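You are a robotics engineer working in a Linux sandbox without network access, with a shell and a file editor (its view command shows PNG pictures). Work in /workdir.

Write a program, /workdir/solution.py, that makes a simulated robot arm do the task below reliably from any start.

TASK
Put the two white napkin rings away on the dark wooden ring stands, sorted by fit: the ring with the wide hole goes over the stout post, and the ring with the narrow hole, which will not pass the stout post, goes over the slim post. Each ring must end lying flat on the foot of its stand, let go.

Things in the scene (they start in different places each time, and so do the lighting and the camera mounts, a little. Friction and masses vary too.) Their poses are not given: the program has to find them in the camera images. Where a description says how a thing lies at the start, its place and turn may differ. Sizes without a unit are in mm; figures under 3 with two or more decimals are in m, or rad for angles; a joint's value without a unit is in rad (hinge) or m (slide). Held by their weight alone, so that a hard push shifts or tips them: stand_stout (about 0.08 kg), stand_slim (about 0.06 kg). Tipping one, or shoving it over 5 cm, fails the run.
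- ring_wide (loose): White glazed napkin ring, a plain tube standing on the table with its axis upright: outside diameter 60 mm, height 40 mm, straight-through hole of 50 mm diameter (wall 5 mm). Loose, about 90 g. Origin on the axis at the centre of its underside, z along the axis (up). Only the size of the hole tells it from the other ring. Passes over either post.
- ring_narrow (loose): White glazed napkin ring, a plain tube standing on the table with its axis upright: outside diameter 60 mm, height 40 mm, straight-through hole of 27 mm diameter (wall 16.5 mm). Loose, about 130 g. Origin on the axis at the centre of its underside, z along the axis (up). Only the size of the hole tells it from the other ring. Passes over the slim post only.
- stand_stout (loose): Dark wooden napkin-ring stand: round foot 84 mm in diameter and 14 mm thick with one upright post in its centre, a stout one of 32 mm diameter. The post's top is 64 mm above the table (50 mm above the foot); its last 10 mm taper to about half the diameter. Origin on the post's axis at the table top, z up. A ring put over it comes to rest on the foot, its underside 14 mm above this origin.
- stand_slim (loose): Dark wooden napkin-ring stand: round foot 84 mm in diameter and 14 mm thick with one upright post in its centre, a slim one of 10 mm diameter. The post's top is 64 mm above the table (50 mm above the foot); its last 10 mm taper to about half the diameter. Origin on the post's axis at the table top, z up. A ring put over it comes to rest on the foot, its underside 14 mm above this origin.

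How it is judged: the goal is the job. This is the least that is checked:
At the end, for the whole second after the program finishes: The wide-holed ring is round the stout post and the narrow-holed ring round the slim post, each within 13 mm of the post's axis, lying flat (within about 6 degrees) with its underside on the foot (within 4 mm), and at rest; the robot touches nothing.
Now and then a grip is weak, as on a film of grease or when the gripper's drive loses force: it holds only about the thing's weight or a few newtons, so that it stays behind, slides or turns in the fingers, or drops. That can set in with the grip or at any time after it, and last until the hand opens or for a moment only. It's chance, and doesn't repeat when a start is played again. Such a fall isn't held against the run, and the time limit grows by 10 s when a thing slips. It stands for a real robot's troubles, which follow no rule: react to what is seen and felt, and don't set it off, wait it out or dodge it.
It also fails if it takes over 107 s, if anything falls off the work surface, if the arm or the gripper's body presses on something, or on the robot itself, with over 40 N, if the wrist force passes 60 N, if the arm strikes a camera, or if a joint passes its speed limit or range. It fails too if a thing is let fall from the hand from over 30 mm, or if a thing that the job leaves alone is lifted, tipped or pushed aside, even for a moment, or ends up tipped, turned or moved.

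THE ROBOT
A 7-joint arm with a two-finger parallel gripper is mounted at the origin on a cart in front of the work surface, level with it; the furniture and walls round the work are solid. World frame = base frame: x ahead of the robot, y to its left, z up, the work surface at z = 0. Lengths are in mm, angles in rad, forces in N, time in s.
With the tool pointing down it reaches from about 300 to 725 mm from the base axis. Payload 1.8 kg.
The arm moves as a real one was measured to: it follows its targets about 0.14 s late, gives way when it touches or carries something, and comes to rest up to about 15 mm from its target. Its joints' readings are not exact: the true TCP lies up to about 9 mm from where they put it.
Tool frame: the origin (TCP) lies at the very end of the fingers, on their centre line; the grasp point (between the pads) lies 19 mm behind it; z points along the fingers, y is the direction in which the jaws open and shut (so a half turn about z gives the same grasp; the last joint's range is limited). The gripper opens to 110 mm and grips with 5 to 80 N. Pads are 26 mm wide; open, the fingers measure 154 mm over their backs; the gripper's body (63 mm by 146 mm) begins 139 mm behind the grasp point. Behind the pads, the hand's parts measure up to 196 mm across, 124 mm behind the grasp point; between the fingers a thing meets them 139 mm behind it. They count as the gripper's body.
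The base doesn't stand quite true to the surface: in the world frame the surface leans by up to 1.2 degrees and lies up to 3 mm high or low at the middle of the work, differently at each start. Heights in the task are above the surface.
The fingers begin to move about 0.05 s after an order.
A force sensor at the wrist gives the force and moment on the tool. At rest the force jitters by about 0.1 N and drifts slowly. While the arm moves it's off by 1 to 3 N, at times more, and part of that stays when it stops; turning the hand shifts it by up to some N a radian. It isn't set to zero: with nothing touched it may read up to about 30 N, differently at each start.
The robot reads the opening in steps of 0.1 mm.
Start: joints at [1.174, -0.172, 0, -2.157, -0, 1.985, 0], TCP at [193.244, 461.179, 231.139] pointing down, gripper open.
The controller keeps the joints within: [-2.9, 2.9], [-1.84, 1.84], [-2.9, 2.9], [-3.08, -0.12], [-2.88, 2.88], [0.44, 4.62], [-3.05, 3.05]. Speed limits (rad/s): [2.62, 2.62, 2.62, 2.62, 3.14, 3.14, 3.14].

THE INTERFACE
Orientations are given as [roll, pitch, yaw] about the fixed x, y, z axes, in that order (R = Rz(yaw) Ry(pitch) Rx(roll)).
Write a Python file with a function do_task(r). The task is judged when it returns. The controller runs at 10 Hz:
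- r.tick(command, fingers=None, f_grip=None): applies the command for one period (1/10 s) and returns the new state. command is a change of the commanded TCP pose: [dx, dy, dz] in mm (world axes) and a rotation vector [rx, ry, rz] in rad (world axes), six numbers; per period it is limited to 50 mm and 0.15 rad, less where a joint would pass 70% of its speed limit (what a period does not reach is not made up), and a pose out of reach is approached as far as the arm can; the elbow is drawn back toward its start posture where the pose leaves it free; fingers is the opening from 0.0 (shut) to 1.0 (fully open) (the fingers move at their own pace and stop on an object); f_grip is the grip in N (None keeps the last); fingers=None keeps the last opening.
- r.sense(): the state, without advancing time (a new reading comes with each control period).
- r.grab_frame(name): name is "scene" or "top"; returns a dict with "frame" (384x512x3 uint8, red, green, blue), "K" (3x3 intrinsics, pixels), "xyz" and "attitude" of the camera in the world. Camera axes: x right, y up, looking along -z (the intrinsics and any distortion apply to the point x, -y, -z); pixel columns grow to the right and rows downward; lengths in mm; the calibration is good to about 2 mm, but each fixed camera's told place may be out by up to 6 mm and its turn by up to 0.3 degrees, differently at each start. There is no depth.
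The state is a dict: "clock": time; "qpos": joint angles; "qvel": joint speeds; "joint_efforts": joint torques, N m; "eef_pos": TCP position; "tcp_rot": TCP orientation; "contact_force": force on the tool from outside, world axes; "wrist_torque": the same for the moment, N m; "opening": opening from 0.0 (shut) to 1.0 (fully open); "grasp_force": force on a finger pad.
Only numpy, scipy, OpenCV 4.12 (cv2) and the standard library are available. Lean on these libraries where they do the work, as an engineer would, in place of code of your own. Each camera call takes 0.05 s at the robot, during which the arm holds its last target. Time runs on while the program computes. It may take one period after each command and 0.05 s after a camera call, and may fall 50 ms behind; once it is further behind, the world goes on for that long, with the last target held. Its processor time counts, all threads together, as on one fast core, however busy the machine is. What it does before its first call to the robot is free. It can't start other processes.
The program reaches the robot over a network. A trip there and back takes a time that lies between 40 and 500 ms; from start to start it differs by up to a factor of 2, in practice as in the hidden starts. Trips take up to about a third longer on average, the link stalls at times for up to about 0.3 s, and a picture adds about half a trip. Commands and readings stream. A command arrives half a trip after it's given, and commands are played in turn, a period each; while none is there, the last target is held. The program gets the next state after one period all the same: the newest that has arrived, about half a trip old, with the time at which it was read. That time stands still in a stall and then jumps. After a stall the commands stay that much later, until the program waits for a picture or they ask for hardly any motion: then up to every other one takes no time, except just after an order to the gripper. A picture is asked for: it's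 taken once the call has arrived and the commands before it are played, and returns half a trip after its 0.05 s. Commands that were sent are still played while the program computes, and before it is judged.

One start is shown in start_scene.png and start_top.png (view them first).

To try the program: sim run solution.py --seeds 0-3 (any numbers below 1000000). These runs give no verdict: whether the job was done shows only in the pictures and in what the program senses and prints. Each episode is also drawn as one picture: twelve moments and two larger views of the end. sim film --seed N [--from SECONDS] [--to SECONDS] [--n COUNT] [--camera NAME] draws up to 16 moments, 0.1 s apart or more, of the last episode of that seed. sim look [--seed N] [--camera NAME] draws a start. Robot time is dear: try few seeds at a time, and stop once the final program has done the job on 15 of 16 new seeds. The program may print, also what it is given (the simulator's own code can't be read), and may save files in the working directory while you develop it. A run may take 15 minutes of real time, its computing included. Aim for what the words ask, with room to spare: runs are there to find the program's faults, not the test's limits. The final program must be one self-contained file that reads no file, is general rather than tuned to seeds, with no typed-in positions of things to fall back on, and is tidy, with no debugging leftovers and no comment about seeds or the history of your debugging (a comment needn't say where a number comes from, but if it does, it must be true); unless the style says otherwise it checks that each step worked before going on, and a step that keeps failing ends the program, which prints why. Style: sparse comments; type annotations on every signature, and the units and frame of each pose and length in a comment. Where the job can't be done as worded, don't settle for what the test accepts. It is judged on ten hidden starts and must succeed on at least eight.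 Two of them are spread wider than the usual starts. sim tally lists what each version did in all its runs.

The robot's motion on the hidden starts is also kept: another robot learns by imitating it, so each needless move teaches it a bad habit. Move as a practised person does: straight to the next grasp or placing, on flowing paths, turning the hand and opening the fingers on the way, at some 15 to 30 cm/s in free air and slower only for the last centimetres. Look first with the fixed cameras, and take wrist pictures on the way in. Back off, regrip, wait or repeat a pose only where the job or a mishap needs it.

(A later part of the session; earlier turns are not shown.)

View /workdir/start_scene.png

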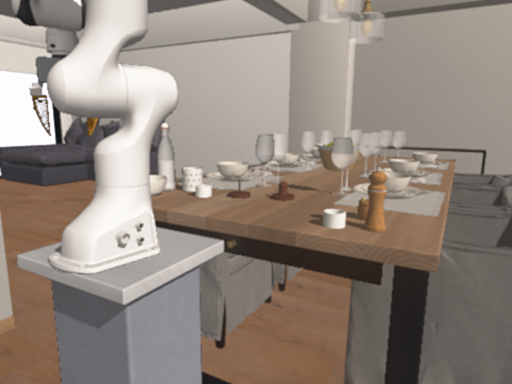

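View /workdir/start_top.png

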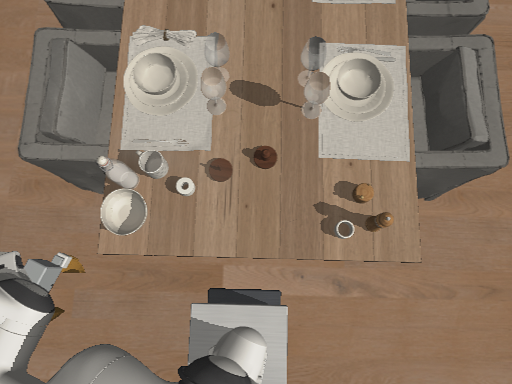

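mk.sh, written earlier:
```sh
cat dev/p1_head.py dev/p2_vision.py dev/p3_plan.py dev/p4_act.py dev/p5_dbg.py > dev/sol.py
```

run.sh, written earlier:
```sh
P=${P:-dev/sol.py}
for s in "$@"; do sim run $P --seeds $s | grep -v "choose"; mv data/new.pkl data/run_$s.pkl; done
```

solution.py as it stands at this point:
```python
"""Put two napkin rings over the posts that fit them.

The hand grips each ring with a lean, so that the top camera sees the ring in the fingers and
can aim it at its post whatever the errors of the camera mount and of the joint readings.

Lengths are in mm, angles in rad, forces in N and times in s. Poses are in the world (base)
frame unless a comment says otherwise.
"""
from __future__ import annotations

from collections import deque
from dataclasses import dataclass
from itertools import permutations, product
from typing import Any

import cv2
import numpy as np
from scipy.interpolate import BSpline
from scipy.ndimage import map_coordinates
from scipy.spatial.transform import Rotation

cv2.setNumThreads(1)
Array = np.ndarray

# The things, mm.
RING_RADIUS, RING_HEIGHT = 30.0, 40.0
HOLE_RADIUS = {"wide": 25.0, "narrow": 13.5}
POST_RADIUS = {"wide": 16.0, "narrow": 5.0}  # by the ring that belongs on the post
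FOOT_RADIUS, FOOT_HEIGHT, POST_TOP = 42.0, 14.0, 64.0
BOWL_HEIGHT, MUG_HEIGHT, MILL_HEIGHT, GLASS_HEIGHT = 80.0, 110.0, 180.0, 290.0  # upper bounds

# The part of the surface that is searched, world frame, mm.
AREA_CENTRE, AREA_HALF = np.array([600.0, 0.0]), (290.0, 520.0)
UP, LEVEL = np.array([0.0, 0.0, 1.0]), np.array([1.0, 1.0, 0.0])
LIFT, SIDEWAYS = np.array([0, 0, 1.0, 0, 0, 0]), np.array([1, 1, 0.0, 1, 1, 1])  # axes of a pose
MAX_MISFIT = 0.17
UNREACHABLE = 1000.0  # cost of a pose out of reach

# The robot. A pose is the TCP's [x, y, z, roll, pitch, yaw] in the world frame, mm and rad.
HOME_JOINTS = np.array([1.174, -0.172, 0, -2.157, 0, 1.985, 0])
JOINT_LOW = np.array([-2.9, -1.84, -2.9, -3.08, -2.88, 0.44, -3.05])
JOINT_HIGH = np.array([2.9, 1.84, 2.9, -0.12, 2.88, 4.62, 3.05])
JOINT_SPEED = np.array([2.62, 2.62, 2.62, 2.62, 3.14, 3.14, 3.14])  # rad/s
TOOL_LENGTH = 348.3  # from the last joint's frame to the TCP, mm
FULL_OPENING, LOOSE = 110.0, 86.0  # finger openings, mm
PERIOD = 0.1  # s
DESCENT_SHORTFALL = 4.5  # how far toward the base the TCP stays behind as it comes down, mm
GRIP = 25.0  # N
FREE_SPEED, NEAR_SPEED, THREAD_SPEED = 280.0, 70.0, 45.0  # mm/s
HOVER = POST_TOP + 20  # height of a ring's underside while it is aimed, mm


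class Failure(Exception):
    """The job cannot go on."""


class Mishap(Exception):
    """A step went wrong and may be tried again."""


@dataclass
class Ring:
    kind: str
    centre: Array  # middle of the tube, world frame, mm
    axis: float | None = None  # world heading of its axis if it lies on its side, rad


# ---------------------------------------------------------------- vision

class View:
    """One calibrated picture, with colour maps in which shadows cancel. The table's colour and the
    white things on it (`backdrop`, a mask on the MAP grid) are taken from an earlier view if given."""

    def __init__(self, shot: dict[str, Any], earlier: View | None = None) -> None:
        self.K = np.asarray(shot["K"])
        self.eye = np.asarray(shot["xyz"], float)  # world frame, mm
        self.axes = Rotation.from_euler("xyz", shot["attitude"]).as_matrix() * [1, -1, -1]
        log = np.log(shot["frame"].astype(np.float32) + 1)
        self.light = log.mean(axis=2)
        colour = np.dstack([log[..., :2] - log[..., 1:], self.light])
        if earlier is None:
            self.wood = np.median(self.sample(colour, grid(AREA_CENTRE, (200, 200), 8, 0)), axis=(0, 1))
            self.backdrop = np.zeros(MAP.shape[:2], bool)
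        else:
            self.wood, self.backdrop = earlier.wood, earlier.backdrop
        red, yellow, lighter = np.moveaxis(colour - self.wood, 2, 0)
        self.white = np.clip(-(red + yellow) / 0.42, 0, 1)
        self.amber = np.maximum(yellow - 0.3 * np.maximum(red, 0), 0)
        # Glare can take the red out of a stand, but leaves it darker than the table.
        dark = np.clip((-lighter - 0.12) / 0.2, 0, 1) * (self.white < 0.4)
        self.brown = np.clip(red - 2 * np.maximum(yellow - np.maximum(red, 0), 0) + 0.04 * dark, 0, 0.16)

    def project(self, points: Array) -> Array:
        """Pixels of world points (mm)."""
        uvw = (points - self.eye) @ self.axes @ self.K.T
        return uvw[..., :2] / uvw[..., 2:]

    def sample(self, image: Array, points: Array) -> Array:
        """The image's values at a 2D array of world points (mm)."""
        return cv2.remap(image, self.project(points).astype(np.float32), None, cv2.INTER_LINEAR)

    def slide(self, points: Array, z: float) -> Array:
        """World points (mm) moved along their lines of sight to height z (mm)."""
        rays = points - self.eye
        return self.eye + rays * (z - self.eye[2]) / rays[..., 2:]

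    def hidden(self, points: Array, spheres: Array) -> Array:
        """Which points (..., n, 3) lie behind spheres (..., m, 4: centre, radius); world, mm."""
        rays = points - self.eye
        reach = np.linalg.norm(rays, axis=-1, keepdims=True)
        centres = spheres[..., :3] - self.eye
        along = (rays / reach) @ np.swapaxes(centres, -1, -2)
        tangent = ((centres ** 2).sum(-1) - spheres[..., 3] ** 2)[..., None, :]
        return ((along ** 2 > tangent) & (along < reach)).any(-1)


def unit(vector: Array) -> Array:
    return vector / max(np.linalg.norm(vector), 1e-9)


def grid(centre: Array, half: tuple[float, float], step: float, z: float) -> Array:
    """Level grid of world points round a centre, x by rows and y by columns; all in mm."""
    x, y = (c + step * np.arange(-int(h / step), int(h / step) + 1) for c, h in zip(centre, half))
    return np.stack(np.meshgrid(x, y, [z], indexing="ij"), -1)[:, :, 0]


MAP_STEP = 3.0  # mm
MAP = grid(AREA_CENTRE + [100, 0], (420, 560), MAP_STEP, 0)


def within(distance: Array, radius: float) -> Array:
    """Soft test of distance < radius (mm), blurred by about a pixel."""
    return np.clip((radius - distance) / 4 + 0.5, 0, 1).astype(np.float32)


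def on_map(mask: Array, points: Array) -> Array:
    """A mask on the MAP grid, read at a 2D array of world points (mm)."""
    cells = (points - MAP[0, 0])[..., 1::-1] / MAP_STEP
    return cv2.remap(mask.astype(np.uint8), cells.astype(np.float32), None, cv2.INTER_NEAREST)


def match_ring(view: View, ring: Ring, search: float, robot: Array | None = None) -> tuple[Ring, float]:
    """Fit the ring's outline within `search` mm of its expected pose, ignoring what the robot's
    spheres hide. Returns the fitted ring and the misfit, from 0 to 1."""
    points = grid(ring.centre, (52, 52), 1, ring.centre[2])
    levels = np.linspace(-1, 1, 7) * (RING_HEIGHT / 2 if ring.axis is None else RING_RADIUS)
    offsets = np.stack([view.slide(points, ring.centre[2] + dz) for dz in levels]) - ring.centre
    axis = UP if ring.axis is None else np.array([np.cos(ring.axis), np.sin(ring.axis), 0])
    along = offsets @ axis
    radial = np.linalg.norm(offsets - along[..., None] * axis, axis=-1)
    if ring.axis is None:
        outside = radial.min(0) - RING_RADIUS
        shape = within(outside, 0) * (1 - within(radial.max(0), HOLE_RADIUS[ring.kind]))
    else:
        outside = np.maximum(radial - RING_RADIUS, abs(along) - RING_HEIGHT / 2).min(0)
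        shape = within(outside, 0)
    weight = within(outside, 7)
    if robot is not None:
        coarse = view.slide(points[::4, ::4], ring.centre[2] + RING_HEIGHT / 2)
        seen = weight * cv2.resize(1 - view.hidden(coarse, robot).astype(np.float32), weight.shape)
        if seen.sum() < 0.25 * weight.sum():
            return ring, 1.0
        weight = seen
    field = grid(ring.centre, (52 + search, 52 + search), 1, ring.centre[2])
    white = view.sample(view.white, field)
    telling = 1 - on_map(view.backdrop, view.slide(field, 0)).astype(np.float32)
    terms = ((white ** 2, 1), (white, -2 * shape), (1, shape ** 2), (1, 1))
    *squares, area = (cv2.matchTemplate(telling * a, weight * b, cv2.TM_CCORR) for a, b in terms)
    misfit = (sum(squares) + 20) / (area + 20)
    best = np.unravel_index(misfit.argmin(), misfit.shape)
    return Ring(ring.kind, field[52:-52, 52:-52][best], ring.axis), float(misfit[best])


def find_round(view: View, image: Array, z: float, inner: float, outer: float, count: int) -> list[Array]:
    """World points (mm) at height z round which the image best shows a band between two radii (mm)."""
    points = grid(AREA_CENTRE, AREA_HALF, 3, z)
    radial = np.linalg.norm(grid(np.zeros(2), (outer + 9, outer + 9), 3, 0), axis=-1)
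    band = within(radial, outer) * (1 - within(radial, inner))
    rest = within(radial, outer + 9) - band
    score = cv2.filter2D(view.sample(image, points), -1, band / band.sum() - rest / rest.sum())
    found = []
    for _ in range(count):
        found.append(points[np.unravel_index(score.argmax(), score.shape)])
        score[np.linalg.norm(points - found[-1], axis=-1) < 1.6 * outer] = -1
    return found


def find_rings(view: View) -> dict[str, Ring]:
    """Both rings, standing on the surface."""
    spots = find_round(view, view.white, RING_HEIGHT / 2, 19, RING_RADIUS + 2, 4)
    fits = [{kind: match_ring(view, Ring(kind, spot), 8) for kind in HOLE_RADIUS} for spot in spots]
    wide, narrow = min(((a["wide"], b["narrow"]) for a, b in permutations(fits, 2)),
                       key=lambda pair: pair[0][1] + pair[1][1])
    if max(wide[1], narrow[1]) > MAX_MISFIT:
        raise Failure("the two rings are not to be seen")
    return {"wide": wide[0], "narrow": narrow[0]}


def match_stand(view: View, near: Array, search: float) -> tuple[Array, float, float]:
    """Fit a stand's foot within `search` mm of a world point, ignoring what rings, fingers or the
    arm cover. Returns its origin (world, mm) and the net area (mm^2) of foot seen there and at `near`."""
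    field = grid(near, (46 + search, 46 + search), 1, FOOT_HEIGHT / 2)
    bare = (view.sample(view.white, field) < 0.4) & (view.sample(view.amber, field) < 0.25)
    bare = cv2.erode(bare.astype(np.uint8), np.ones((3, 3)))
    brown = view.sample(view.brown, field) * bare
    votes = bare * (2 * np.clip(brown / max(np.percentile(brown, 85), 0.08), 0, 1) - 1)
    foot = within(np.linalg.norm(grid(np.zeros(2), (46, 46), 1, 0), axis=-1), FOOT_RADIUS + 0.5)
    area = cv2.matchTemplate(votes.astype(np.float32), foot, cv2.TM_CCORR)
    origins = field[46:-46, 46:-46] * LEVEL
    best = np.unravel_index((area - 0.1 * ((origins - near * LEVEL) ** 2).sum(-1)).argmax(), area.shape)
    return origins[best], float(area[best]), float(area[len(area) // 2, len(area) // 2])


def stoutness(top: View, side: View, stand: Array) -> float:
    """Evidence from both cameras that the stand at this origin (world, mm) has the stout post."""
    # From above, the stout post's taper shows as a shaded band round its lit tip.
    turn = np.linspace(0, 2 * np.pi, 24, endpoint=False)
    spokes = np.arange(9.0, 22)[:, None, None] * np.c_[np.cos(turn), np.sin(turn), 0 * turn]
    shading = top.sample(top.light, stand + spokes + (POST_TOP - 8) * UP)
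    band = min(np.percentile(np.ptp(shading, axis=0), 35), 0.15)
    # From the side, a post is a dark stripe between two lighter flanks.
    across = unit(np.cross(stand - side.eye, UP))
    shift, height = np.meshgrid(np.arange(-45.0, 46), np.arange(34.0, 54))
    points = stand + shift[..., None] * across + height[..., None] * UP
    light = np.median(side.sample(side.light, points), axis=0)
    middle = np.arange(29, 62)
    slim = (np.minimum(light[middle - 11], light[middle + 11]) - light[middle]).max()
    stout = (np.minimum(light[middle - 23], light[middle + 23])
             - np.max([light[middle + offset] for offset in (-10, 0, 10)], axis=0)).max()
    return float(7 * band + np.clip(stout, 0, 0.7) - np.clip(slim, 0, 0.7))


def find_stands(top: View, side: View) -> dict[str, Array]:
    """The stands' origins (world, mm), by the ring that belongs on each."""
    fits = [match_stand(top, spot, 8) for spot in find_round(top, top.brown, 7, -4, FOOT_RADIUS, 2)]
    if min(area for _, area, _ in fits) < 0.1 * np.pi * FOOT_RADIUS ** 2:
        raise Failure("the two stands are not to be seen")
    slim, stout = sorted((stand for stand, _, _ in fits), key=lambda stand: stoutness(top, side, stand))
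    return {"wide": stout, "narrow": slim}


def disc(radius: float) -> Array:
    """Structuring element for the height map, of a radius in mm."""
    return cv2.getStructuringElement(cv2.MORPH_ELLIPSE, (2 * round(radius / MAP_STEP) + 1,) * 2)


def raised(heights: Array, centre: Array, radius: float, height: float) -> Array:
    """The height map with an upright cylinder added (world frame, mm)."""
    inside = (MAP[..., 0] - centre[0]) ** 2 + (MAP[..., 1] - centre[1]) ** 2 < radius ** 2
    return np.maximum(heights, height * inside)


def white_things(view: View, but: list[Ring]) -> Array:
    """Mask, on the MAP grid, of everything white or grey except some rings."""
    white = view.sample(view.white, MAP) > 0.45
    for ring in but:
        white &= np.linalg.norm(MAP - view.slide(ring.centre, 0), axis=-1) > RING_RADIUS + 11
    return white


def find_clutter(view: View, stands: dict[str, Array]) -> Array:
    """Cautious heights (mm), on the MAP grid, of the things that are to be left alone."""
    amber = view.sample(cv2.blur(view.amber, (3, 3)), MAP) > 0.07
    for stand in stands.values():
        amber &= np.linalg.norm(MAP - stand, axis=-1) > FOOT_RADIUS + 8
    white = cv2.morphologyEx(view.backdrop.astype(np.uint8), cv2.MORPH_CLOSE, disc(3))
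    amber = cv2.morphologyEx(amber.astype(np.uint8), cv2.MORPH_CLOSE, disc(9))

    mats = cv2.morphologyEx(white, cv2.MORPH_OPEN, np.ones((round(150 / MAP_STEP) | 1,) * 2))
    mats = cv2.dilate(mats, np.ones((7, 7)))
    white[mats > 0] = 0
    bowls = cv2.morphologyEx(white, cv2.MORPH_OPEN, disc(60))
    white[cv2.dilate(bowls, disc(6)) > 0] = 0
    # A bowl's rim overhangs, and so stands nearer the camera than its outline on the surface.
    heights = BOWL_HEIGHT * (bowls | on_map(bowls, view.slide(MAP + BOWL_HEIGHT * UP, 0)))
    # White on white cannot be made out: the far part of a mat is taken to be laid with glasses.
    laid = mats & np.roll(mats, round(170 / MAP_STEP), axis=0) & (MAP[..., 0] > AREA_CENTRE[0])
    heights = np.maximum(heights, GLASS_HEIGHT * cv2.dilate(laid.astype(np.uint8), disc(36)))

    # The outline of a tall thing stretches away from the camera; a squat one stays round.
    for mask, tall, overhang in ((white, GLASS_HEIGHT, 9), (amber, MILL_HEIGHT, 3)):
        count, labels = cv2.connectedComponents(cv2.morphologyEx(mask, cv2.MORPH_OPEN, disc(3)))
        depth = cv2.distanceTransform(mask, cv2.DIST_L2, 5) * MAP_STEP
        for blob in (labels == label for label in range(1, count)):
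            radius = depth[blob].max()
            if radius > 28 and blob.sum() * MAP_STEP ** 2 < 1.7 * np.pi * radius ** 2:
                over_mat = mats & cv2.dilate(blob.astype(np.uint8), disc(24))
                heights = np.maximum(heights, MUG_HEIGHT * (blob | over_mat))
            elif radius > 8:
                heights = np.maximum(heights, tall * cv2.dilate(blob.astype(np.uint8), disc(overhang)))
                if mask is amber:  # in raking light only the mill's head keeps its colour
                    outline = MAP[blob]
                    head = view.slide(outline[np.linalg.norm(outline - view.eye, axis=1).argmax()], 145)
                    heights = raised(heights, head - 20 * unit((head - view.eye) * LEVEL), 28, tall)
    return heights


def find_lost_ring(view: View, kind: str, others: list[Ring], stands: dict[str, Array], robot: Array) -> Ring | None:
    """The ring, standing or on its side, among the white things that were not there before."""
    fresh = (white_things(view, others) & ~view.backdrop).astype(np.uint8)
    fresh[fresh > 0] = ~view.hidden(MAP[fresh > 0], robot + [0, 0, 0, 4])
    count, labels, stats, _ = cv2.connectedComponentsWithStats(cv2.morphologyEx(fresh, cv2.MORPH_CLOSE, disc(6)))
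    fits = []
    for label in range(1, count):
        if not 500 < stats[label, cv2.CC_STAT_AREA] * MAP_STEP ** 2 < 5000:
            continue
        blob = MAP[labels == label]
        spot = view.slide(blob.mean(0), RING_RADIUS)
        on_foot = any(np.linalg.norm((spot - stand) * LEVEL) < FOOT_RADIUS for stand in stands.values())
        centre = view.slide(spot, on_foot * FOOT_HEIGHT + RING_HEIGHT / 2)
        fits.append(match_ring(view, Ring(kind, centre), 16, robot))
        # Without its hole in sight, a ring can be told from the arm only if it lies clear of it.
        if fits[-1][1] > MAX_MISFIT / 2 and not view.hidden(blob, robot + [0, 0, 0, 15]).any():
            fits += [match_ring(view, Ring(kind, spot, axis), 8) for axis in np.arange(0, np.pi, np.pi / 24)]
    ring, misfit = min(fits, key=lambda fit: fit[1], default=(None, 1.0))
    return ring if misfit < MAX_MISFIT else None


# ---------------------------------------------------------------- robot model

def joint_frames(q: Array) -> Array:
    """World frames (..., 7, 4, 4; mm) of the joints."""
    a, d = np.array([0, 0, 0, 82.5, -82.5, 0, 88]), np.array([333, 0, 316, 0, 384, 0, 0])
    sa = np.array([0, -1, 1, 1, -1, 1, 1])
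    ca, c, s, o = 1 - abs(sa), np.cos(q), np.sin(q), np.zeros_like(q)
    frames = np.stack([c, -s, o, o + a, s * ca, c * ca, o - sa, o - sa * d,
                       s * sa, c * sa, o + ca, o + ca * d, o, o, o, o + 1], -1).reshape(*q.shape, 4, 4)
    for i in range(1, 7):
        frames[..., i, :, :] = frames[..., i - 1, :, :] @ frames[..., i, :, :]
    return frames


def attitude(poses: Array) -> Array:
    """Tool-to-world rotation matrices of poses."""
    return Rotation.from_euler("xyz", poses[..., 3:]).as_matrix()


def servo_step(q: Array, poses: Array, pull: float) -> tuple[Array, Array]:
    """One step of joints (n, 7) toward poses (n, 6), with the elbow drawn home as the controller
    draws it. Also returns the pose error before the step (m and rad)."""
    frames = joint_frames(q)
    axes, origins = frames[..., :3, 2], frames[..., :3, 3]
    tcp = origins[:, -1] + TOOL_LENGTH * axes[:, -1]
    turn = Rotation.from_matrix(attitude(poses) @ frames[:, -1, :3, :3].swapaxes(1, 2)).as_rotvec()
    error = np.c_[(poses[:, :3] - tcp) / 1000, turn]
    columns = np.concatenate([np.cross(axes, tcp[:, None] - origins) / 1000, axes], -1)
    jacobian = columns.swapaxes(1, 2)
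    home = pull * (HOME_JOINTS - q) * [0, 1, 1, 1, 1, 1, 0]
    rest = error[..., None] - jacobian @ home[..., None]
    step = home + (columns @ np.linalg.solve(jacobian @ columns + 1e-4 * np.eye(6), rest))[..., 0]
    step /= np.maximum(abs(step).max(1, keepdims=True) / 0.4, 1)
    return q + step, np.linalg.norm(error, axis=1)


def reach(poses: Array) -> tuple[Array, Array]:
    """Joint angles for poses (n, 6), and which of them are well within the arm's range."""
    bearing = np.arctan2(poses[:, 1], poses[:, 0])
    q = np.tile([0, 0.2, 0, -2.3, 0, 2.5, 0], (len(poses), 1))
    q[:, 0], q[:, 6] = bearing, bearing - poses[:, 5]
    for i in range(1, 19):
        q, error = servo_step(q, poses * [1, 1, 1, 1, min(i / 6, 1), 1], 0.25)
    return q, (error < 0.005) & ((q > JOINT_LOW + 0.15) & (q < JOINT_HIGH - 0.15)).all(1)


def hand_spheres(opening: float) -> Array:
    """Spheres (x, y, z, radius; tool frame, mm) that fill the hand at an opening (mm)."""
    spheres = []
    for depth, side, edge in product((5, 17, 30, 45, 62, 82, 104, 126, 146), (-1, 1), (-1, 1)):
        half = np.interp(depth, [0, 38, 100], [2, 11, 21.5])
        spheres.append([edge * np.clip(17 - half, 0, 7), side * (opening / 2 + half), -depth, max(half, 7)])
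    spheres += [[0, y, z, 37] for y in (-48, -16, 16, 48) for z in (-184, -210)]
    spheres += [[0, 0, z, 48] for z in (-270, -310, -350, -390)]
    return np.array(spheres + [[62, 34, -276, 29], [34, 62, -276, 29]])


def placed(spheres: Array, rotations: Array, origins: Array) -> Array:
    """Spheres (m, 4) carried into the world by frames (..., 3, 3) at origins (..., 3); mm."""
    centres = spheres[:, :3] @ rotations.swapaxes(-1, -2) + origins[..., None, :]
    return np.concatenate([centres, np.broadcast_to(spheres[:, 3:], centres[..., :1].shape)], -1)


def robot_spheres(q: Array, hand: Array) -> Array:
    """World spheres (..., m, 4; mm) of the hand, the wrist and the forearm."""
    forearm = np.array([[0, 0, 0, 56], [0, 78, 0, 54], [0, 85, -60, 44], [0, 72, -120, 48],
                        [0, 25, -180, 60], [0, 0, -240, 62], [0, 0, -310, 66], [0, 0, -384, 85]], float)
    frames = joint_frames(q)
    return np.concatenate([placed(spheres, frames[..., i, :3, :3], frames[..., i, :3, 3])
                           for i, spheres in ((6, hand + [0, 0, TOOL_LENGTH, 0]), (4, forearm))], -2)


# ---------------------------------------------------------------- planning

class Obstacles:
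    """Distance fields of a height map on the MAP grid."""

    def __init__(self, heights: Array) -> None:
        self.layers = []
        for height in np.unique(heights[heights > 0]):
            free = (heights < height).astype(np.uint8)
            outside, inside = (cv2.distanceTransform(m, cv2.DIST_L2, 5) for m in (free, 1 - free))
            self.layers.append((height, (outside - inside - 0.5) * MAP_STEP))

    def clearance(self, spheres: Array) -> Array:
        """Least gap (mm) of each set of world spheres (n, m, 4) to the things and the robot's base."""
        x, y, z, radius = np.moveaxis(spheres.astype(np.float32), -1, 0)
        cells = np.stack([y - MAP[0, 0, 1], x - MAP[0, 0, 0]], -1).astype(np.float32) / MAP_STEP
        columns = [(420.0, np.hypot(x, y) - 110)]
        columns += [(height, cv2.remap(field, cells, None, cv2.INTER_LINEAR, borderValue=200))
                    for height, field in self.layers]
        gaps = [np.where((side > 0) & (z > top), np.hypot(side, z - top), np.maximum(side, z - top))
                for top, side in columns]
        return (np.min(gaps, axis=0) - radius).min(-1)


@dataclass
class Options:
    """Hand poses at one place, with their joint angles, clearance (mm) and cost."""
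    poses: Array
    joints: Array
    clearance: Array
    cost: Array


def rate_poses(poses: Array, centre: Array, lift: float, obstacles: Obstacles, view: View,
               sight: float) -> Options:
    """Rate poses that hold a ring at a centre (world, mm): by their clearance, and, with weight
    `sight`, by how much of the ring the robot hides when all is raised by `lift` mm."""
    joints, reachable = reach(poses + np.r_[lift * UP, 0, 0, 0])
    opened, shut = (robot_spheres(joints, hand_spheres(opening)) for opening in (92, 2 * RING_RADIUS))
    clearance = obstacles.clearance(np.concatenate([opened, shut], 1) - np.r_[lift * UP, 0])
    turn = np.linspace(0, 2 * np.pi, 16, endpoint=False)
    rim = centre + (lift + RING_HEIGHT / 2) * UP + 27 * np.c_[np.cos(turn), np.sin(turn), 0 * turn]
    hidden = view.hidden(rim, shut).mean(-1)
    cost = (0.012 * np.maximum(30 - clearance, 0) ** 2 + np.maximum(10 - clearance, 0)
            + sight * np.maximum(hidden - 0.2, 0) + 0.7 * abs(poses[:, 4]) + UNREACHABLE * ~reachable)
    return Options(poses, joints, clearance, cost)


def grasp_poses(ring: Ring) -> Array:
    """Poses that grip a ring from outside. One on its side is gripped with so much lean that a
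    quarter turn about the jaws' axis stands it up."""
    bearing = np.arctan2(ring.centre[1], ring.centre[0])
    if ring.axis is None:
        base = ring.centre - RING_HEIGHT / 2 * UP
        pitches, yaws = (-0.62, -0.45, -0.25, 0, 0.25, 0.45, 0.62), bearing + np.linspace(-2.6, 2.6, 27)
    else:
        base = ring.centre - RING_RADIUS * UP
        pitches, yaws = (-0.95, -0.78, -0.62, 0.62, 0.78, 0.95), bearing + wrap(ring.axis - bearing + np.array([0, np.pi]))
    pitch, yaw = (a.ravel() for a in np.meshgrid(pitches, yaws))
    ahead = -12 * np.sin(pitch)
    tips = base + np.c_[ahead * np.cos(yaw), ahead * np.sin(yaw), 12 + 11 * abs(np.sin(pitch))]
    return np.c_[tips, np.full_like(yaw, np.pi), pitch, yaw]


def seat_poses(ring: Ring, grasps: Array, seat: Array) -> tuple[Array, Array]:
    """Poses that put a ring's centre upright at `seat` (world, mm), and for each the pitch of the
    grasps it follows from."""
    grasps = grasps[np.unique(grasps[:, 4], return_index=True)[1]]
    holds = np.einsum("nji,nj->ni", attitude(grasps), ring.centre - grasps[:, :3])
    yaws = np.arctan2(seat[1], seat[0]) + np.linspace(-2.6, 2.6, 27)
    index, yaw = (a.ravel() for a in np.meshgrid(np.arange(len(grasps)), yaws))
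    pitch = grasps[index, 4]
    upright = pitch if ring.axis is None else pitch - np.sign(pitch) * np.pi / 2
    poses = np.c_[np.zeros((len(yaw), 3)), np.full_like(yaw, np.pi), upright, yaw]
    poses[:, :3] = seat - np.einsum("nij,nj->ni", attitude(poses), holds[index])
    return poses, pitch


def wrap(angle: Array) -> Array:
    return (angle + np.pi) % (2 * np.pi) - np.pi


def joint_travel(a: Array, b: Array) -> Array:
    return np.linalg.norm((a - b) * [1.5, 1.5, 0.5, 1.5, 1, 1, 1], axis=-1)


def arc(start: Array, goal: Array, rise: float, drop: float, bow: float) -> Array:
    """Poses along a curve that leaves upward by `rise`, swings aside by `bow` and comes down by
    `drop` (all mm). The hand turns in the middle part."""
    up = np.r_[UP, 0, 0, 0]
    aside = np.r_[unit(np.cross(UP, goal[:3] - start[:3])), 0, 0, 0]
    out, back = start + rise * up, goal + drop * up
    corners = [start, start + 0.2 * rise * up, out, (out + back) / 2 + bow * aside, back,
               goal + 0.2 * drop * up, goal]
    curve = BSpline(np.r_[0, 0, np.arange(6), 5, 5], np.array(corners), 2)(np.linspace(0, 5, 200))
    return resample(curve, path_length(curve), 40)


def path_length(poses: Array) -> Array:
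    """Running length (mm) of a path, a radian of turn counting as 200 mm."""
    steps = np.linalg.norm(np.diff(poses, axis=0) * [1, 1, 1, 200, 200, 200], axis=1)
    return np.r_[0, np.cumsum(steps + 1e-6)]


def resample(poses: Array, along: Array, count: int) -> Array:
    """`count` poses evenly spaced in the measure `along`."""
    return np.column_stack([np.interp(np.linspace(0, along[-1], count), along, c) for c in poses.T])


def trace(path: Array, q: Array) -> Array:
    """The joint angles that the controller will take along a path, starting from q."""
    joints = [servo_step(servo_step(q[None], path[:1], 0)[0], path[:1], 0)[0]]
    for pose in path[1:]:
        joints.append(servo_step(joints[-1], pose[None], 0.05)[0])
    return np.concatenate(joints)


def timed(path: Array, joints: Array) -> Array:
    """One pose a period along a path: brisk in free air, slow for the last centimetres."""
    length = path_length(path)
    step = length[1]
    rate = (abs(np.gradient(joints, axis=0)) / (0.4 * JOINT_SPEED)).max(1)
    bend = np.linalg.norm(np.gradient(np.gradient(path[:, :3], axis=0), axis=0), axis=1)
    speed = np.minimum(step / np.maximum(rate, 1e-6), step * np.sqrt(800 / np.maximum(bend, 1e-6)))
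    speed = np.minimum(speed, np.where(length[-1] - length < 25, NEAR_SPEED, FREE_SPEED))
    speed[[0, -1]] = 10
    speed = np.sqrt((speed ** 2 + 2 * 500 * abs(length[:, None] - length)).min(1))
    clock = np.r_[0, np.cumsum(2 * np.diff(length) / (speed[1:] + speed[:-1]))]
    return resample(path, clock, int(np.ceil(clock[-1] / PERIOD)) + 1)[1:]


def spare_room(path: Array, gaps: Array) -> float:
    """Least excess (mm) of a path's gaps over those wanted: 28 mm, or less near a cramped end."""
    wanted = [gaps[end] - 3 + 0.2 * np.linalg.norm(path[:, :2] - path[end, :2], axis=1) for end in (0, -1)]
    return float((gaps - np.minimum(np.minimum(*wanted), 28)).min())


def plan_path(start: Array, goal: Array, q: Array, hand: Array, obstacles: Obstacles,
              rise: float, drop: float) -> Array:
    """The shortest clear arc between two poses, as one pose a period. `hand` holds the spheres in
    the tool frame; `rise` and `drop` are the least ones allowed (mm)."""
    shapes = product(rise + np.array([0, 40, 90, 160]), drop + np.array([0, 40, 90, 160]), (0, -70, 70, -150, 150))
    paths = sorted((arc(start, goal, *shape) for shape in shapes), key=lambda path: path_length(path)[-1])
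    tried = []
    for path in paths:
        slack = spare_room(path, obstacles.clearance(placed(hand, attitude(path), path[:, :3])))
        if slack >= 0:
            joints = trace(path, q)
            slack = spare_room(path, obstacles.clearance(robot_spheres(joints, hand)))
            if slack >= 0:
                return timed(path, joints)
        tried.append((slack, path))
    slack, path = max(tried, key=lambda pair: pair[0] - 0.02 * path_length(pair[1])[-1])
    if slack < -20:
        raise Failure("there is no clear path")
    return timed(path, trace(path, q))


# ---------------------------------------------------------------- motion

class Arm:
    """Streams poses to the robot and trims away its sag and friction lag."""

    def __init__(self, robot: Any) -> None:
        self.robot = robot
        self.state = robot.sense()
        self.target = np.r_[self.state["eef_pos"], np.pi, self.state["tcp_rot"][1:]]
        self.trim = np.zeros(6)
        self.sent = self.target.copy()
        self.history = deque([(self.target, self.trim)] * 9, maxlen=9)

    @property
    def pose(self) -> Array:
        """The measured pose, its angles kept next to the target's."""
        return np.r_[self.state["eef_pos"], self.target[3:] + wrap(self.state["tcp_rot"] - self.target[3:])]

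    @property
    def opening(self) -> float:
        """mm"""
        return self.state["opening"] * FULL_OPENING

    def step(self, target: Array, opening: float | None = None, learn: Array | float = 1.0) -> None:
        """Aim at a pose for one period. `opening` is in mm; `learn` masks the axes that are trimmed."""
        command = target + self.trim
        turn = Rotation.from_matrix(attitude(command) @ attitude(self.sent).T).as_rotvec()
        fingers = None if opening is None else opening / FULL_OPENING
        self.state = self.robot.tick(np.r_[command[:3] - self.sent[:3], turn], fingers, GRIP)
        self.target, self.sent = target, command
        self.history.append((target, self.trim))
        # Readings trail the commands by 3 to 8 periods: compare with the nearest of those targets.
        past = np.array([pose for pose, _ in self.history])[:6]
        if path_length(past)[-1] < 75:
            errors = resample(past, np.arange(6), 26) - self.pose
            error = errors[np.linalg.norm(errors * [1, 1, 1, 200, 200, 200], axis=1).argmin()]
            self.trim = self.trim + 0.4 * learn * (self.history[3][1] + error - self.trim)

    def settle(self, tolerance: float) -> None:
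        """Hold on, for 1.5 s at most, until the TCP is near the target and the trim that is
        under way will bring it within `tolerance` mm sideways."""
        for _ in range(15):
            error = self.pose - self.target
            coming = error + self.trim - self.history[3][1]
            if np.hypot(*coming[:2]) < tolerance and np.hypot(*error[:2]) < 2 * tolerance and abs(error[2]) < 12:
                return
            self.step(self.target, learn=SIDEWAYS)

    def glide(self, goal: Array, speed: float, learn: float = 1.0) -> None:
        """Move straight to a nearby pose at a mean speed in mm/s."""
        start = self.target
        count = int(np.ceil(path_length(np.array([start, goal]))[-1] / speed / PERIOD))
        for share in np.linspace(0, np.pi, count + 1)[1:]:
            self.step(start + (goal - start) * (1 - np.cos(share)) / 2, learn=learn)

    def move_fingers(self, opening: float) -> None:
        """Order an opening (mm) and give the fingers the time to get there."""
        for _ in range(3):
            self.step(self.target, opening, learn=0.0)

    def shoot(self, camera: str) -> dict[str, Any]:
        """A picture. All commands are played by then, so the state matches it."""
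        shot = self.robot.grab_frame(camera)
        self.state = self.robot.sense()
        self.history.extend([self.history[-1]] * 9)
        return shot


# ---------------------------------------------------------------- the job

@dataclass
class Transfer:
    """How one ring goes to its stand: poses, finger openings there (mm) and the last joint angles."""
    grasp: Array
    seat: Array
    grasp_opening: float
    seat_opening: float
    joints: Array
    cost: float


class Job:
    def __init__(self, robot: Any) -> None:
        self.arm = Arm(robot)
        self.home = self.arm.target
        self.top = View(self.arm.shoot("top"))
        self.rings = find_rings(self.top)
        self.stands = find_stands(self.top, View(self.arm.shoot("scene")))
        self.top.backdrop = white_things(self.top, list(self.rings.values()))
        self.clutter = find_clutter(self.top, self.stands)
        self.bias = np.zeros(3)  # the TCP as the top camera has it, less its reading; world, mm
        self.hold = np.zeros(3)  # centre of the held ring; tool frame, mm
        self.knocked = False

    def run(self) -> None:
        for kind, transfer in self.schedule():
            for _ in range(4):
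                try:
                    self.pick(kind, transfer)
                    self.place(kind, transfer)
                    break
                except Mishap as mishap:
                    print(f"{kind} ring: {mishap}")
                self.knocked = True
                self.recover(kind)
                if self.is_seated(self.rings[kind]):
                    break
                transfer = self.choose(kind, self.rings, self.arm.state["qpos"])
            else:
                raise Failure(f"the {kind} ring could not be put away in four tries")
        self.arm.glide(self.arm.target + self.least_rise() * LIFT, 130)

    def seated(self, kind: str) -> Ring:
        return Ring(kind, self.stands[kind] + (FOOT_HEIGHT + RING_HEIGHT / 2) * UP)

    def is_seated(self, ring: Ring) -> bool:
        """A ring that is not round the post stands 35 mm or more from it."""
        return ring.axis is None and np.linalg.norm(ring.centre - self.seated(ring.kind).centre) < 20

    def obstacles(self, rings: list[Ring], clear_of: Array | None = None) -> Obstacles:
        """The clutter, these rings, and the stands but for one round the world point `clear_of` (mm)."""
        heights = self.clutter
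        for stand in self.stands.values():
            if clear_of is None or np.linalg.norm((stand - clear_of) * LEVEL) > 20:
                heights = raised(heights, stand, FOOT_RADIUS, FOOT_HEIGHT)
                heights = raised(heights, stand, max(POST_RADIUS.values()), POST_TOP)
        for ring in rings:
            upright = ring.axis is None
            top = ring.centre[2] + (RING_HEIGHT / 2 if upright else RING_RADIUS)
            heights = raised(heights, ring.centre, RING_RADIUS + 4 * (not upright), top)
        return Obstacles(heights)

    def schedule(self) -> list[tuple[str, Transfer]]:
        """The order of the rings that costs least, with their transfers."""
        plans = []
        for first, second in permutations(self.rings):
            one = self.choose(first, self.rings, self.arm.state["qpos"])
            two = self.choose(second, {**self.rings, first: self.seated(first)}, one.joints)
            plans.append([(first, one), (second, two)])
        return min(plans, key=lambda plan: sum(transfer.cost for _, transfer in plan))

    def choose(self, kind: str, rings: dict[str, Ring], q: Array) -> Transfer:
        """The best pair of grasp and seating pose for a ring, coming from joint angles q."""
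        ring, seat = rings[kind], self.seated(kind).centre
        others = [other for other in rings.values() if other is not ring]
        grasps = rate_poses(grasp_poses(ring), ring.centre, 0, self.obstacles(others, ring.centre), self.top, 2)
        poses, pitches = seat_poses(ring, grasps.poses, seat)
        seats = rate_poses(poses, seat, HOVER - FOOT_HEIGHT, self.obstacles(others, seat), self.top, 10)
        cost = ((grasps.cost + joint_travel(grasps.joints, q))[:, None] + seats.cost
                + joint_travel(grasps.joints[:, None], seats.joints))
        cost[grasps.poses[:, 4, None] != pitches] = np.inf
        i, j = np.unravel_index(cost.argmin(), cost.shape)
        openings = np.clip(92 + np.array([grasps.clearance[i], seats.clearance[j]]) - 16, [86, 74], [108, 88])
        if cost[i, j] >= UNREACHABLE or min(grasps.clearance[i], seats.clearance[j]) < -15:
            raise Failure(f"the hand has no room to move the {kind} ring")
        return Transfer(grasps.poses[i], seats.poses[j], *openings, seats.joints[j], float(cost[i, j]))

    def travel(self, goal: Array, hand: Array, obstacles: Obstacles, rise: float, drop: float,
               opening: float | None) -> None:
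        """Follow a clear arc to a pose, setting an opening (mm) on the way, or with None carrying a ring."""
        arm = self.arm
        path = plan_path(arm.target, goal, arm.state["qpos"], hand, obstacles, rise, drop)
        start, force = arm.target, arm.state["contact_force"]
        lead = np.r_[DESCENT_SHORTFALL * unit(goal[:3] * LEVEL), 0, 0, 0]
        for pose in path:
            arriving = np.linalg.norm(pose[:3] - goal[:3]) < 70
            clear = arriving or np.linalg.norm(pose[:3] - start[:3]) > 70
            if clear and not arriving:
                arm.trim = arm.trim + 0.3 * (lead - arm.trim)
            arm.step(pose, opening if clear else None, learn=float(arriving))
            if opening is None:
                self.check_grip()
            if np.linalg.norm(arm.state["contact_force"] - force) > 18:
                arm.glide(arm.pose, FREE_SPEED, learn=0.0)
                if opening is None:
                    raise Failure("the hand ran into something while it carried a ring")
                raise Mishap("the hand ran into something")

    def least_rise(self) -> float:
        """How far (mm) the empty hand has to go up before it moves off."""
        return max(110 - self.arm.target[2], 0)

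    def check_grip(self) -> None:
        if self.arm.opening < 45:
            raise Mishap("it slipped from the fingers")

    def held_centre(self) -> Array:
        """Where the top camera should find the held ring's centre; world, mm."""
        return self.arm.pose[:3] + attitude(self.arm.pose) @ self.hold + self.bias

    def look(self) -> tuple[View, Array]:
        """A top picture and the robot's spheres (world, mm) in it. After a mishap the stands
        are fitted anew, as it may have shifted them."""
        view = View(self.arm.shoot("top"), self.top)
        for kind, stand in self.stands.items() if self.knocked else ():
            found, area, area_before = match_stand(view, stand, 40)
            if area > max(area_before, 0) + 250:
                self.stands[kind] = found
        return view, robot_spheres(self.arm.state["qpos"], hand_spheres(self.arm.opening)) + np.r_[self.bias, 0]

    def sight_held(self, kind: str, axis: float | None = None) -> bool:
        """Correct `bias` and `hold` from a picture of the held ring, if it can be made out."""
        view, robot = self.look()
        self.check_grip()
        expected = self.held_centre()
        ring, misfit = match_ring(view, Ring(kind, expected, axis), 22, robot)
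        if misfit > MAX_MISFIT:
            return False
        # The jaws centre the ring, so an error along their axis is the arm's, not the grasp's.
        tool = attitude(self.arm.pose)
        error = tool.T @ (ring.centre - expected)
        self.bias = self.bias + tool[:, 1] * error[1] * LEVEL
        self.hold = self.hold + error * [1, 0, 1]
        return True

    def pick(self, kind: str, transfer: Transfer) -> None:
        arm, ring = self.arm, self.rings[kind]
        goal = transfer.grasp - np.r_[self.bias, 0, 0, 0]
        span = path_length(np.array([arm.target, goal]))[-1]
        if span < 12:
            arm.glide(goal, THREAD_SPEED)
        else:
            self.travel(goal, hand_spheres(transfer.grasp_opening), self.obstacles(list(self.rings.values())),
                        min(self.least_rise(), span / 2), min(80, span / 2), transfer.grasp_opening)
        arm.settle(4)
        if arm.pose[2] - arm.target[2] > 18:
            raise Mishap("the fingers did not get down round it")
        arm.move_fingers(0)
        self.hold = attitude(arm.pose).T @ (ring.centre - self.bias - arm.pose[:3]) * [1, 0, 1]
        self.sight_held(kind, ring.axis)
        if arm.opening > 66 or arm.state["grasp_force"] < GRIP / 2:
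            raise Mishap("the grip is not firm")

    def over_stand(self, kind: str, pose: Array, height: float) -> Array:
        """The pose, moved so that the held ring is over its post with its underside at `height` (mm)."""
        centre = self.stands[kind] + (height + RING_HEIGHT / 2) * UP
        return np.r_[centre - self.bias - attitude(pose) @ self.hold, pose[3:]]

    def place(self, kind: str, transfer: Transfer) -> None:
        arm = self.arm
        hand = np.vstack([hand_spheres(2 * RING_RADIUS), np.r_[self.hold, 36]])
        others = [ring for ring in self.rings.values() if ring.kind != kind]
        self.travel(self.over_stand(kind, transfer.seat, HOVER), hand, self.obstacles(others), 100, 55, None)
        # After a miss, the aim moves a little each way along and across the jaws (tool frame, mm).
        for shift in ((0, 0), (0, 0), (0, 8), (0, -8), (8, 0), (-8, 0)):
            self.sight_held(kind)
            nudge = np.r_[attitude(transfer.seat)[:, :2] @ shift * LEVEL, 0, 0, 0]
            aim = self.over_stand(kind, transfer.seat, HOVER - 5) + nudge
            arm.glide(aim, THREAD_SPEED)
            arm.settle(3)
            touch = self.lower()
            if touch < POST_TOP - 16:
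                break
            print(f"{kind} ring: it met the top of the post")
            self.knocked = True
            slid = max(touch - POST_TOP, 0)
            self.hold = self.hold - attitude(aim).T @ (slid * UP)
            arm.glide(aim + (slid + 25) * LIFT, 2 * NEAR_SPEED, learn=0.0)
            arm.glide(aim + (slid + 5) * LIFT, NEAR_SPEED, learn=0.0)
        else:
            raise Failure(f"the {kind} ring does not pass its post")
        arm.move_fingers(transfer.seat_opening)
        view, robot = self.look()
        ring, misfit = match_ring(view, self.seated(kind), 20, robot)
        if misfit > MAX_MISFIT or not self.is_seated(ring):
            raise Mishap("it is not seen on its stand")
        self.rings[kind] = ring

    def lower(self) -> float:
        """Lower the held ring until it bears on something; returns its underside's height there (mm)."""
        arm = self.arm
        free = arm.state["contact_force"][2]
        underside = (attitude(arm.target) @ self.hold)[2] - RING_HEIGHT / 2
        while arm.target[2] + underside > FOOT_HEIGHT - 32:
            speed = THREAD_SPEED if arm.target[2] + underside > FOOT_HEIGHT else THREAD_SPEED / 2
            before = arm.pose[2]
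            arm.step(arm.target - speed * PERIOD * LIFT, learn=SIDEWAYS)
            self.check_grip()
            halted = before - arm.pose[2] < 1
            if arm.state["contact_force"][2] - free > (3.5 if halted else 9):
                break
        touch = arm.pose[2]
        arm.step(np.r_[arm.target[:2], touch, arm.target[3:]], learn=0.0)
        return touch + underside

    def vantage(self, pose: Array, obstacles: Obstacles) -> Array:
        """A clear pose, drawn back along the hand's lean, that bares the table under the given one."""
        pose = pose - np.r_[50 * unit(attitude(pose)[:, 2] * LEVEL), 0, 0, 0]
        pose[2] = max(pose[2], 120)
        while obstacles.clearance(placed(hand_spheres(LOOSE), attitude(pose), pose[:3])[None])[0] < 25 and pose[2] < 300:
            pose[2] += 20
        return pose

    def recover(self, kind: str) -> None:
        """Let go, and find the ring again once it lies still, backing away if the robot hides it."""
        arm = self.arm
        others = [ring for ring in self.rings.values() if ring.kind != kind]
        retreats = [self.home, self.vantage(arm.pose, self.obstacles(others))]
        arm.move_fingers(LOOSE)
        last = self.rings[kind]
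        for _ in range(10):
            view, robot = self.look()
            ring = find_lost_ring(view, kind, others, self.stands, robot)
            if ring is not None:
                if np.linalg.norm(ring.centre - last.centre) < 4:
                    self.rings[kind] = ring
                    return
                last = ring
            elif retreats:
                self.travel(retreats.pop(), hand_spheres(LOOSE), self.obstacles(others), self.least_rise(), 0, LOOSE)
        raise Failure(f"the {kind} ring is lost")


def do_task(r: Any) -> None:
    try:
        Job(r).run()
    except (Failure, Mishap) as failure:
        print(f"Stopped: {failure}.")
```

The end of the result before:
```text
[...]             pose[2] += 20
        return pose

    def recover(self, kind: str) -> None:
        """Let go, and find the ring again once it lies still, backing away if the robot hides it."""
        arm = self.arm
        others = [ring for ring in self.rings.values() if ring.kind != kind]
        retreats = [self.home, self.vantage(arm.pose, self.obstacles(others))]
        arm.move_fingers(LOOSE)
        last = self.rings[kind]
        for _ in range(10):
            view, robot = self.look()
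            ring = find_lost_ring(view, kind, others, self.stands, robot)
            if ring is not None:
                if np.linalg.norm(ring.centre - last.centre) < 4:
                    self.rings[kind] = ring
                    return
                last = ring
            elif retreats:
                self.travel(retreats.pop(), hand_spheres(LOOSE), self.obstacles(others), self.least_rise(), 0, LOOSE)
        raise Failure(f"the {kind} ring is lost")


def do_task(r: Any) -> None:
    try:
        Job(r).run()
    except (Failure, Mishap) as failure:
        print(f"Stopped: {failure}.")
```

```bash
cd /workdir; python3 - <<'E'
def rep(f,*pairs):
    s=open(f).read()
    for a,b in pairs:
        assert a in s,a
        s=s.replace(a,b)
    open(f,'w').write(s)
rep('dev/p1_head.py',("from scipy.ndimage import map_coordinates\n",""),
("MAX_MISFIT = 0.17","POSE_SCALE = np.array([1, 1, 1, 200, 200, 200])  # a radian of turn counts as 200 mm\nMAX_MISFIT = 0.17"),
("# The part of the surface that is searched, world frame, mm.\nAREA_CENTRE, AREA_HALF = np.array([600.0, 0.0]), (290.0, 520.0)\n","# The part of the surface that is searched, world frame, mm.\nAREA_CENTRE, AREA_HALF = np.array([600.0, 0.0]), (290.0, 520.0)\n\n"))
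rep('dev/p2_vision.py',
('''def find_lost_ring(view: View, kind: str, others: list[Ring], stands: dict[str, Array], robot: Array) -> Ring | None:''','''def find_lost_ring(view: View, kind: str, other: Ring, stands: dict[str, Array], robot: Array) -> Ring | None:'''),
("white_things(view, others)","white_things(view, [other])"),
('''        fits.append(match_ring(view, Ring(kind, centre), 16, robot))
''','''        standing, as_other = (match_ring(view, Ring(name, centre), 16, robot) for name in (kind, other.kind))
        if standing[1] < as_other[1]:
            fits.append(standing)
'''),
("if fits[-1][1] > MAX_MISFIT / 2 and not view.hidden(blob, robot + [0, 0, 0, 15]).any():","if min(standing[1], as_other[1]) > MAX_MISFIT / 2 and not view.hidden(blob, robot + [0, 0, 0, 15]).any():"),
("        reach = np.linalg.norm(rays","        distance = np.linalg.norm(rays"),("(rays / reach)","(rays / distance)"),("(along < reach)","(along < distance)"),
("    telling = 1 -","    # Mean square difference at each shift, leaving out where the backdrop is white too.\n    telling = 1 -"))
rep('dev/p3_plan.py',
('''        pitches, yaws = (-0.95, -0.78, -0.62, 0.62, 0.78, 0.95), bearing + wrap(ring.axis - bearing + np.array([0, np.pi]))
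''','''        pitches = (-0.95, -0.78, -0.62, 0.62, 0.78, 0.95)
        yaws = bearing + wrap(ring.axis - bearing + np.array([0, np.pi]))
'''),
("    ahead = -12","    # The TCP passes the ring's axis by `ahead`, which keeps the fingers' lowest corner about\n    # 11 mm above the ring's underside and near its axis (mm).\n    ahead = -12"),
("* [1, 1, 1, 200, 200, 200]","* POSE_SCALE"),
('"""Running length (mm) of a path, a radian of turn counting as 200 mm."""','"""Running length (mm) of a path of poses, turns included."""'))
rep('dev/p4_act.py',
("* [1, 1, 1, 200, 200, 200]","* POSE_SCALE"),
('''        for _ in range(3):
            self.step(self.target, opening, learn=0.0)''','''        stroke = abs(max(opening, 2 * RING_RADIUS) - self.opening)
        for _ in range(1 + int(np.ceil(stroke / 190 / PERIOD))):
            self.step(self.target, opening, learn=0.0)'''),
('"""Order an opening (mm) and give the fingers the time to get there."""','"""Order an opening (mm) and give the fingers the time to reach it, or the ring."""'),
('''        """mm"""''','''        """The gap between the fingers, mm."""'''),
('''        self.target = np.r_[self.state["eef_pos"], np.pi, self.state["tcp_rot"][1:]]
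        self.trim = np.zeros(6)
''','''        self.target = np.r_[self.state["eef_pos"], np.pi, self.state["tcp_rot"][1:]]  # world pose, mm and rad
        self.trim = np.zeros(6)  # added to the target to make the command; mm and rad
'''),
('''                try:
                    self.pick''','''                if self.knocked:
                    transfer = self.choose(kind, self.rings, self.arm.state["qpos"])
                try:
                    self.pick'''),
('''                    break
                transfer = self.choose(kind, self.rings, self.arm.state["qpos"])
''','''                    break
'''),
('''in four tries")
''','''in four tries")
            offset = np.linalg.norm(self.rings[kind].centre - self.seated(kind).centre)
            print(f"{kind} ring: on its stand, {offset:.0f} mm from the post's axis")
'''),
("        self.knocked = False\n","        self.knocked = False  # whether a mishap may have shifted things\n"),
('''        start, force = arm.target, arm.state["contact_force"]
''','''        start, forces = arm.target, deque([arm.state["contact_force"]], maxlen=8)
'''),
('''            if np.linalg.norm(arm.state["contact_force"] - force) > 18:''','''            forces.append(arm.state["contact_force"])
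            if np.linalg.norm(forces[-1] - forces[0]) > 15:'''),
("axis: float | None = None) -> bool:","axis: float | None = None) -> None:"),
("            return False\n","            return\n"),("        return True\n",""),
('''        for kind, stand in self.stands.items() if self.knocked else ():
            found, area, area_before = match_stand(view, stand, 40)
            if area > max(area_before, 0) + 250:
                trace_log("stand moved", kind, found - stand, area, area_before)
                self.stands[kind] = found
''','''        if self.knocked:
            for kind, stand in self.stands.items():
                found, area, area_before = match_stand(view, stand, 40)
                if area > max(area_before, 0) + 250:
                    trace_log("stand moved", kind, found - stand, area, area_before)
                    self.stands[kind] = found
'''),
('''        while obstacles.clearance(placed(hand_spheres(LOOSE), attitude(pose), pose[:3])[None])[0] < 25 and pose[2] < 300:
''','''        hand = hand_spheres(LOOSE)
        while pose[2] < 300 and obstacles.clearance(placed(hand, attitude(pose), pose[:3])[None])[0] < 25:
'''),
('''        others = [ring for ring in self.rings.values() if ring.kind != kind]
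        retreats = [self.home, self.vantage(arm.pose, self.obstacles(others))]
''','''        other = self.other(kind)
        retreats = [self.home, self.vantage(arm.pose, self.obstacles([other]))]
'''),
('''            ring = find_lost_ring(view, kind, others, self.stands, robot)
''','''            moved, misfit = match_ring(view, other, 30, robot)
            if misfit < MAX_MISFIT / 3:
                other = self.rings[other.kind] = moved
            ring = find_lost_ring(view, kind, other, self.stands, robot)
'''),
('''                self.travel(retreats.pop(), hand_spheres(LOOSE), self.obstacles(others), self.least_rise(), 0, LOOSE)''','''                obstacles = self.obstacles([other])
                self.travel(retreats.pop(), hand_spheres(LOOSE), obstacles, self.least_rise(), 0, LOOSE)'''),
('''        others = [ring for ring in self.rings.values() if ring.kind != kind]
        self.travel(self.over_stand(kind, transfer.seat, HOVER), hand, self.obstacles(others), 100, 55, None)''','''        hover = self.over_stand(kind, transfer.seat, HOVER)
        self.travel(hover, hand, self.obstacles([self.other(kind)]), rise=100, drop=55, opening=None)'''),
('''    def seated(self, kind: str) -> Ring:
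''','''    def other(self, kind: str) -> Ring:
        return next(ring for ring in self.rings.values() if ring.kind != kind)

    def seated(self, kind: str) -> Ring:
        """The ring as it should end up."""
'''),
("np.clip(92 + np.array([grasps.clearance[i], seats.clearance[j]]) - 16, [86, 74], [108, 88])","np.clip(76 + np.array([grasps.clearance[i], seats.clearance[j]]), [86, 74], [108, 88])"),
('''"""Follow a clear arc to a pose, setting an opening (mm) on the way, or with None carrying a ring."""''','''"""Follow a clear arc to a pose (see `plan_path`), setting the fingers' opening (mm) on the
        way. With no opening, a ring is being carried and the grip is watched."""'''),
("            slid = max(touch - POST_TOP, 0)\n","            slid = max(touch - POST_TOP, 0)  # how far the ring has come down in the fingers, mm\n"),
)
E
sh dev/mk.sh; awk 'length>115{print FILENAME": "FNR": "length}' solution.py
cat > dev/h_jam.py <<'E'

_sh = Job.sight_held
J = {'n': 0}
def _sh2(self, kind, axis=None):
    _sh(self, kind, axis)
    if self.arm.target[2] > 70 and J.get(kind) is None:
        J[kind] = 1; self.bias = self.bias + attitude(self.arm.pose)[:, 1] * LEVEL * (17 if kind == 'narrow' else 24); print('INJECT')
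Job.sight_held = _sh2
E
cat dev/sol.py dev/h_jam.py > dev/jam.py; cat dev/sol.py dev/h_drop.py > dev/drop.py; P=dev/jam.py sh dev/run.sh 9;  P=dev/drop.py sh dev/run.sh 11 18
```

```text
seed 9: ran (34.24 s, 0.66 s of it while the program computed)
  peaks (forces smoothed over 0.04 s; joint_speed as a share of its limit): {'wrist_N': 12.27, 'joint_speed': 0.2}
  printed:
    5.7 sight narrow [ 2. -2.  0.] 3.5 [ 0.1  2.3  0.1 -0.2  1.1] 57.6
    8.3 sight narrow [2. 0. 0.] 5.2 [-0.5  4.8 -4.7 -0.4 -0.1] 57.6
    INJECT
    11.2 touch 62.1 34.0 [-4.5 -0.5 28.1 -0.1 -0.1] 4.4
    narrow ring: it met the top of the post
    12.6 sight narrow [-12.   3.   0.] 5.2 [-1.  -3.6  3.1  0.7 -1. ] 57.6
    15.9 touch 12.8 -2.0 [ 3.8  1.5 14.8 -0.3  0.9] 13.0
    16.9 seated narrow [-1. -2.  0.] 2.5 88.0
    narrow ring: on its stand, 2 mm from the post's axis
    20.5 sight wide [-7.  3.  0.] 6.2 [3.2 0.3 0.8 0.4 0.1] 56.4
    23.2 sight wide [-1.  0.  0.] 7.7 [-4.4  3.6 -4.6 -0.5  0.9] 55.8
    INJECT
    26.1 touch 68.8 38.5 [-2.7 -1.5 30.3  0.1 -0.2] 4.0
    wide ring: it met the top of the post
    27.5 sight wide [-15.  -3.   0.] 6.3 [-3.1 -2.2  5.3  0.9 -0.6] 55.8
    30.9 touch 14.0 -4.3 [ 1.9  1.2 18.3 -0.5  0. ] 5.1
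    31.9 seated wide [-5.  1.  0.] 5.0 88.0
    wide ring: on its stand, 5 mm from the post's axis
    end 32.475
seed 9 drawn, picture: /workdir/pics/film_48_9.png
1 run
seed 11: ran (28.23 s, 1.03 s of it while the program computed)
  peaks (forces smoothed over 0.04 s; joint_speed as a share of its limit): {'wrist_N': 7.59, 'joint_speed': 0.2}
  printed:
    4.9 sight wide [-6.  5.  0.] 5.6 [ 0.3  2.7  0.4 -0.3  0.8] 56.2
    DROP at [463.  -4. 123.]
    wide ring: it slipped from the fingers
    7.4 lost wide None
    9.2 lost wide Ring(kind='wide', centre=array([444.4,   1.4,  20. ]), axis=None)
    9.6 lost wide Ring(kind='wide', centre=array([444.4,   1.2,  20. ]), axis=None)
    12.2 sight wide [1. 0. 0.] 5.3 [ 2.1 -0.9  4.4  0.2  0.1] 56.0
    15.2 sight wide [-4.  6.  0.] 9.6 [ 1.3  4.3 -2.8 -0.3  0.6] 56.0
    17.7 touch 18.5 2.5 [ 3.5 -2.6 16.   0.4 -0.1] 3.9
    18.5 seated wide [ 5. -5.  0.] 6.0 88.0
    wide ring: on its stand, 7 mm from the post's axis
    21.6 sight narrow [ 3. -4.  0.] 10.6 [ 3.7 -2.3  0.7  0.5  0.3] 56.2
    DROP at [610. -36. 144.]
    narrow ring: it slipped from the fingers
    24.7 stand moved narrow [ 3. 27.  0.] 947.0 -714.6
    24.7 lost narrow None
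    26.1 lost narrow Ring(kind='narrow', centre=array([615. ,  10.5,  34. ]), axis=None)
    26.6 lost narrow Ring(kind='narrow', centre=array([614.1,  10.8,  34. ]), axis=None)
    narrow ring: on its stand, 11 mm from the post's axis
    end 26.7083
seed 11 drawn, picture: /workdir/pics/film_49_11.png
1 run
seed 18: ran (41.26 s, 1.13 s of it while the program computed)
  peaks (forces smoothed over 0.04 s; joint_speed as a share of its limit): {'wrist_N': 6.68, 'joint_speed': 0.31}
  printed:
    5.6 sight narrow [-2.  2.  0.] 5.0 [ 0.8  2.8 -0.5  0.1  0. ] 56.9
    DROP at [501. 177. 131.]
    narrow ring: it slipped from the fingers
    8.6 lost narrow None
    10.1 lost narrow None
    13.5 lost narrow Ring(kind='narrow', centre=array([524. , 221.7,  20. ]), axis=None)
    14.2 lost narrow Ring(kind='narrow', centre=array([524. , 221.6,  20. ]), axis=None)
    18.4 sight narrow [ 0. -1.  0.] 6.0 [-2.3  0.2 -0.  -0.2  0.3] 57.4
    20.9 sight narrow [2. 3. 0.] 5.3 [-1.9 -0.9 -4.3 -0.2  1.4] 57.4
    23.5 touch 12.7 -4.2 [ 2.4  0.5 16.9  0.3  0. ] 5.3
    24.5 seated narrow [ 4. -2.  0.] 3.8 88.0
    narrow ring: on its stand, 4 mm from the post's axis
    28.9 stand moved narrow [-4. -3.  0.] 2289.6 2018.9
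    28.9 sight wide [-4.  2.  0.] 6.2 [ 0.8  1.2  0.6 -0.2 -0.1] 57.0
    DROP at [ 697. -121.  135.]
    31.7 stand moved wide [-3. 16.  0.] 705.9 -31.9
    wide ring: it slipped from the fingers
    33.0 lost wide None
    34.6 lost wide None
    38.9 lost wide Ring(kind='wide', centre=array([692.6, -97.4,  34. ]), axis=None)
    39.5 lost wide Ring(kind='wide', centre=array([692.5, -97.3,  34. ]), axis=None)
    wide ring: on its stand, 6 mm from the post's axis
    end 39.5917
seed 18 drawn, picture: /workdir/pics/film_50_18.png
1 run
```

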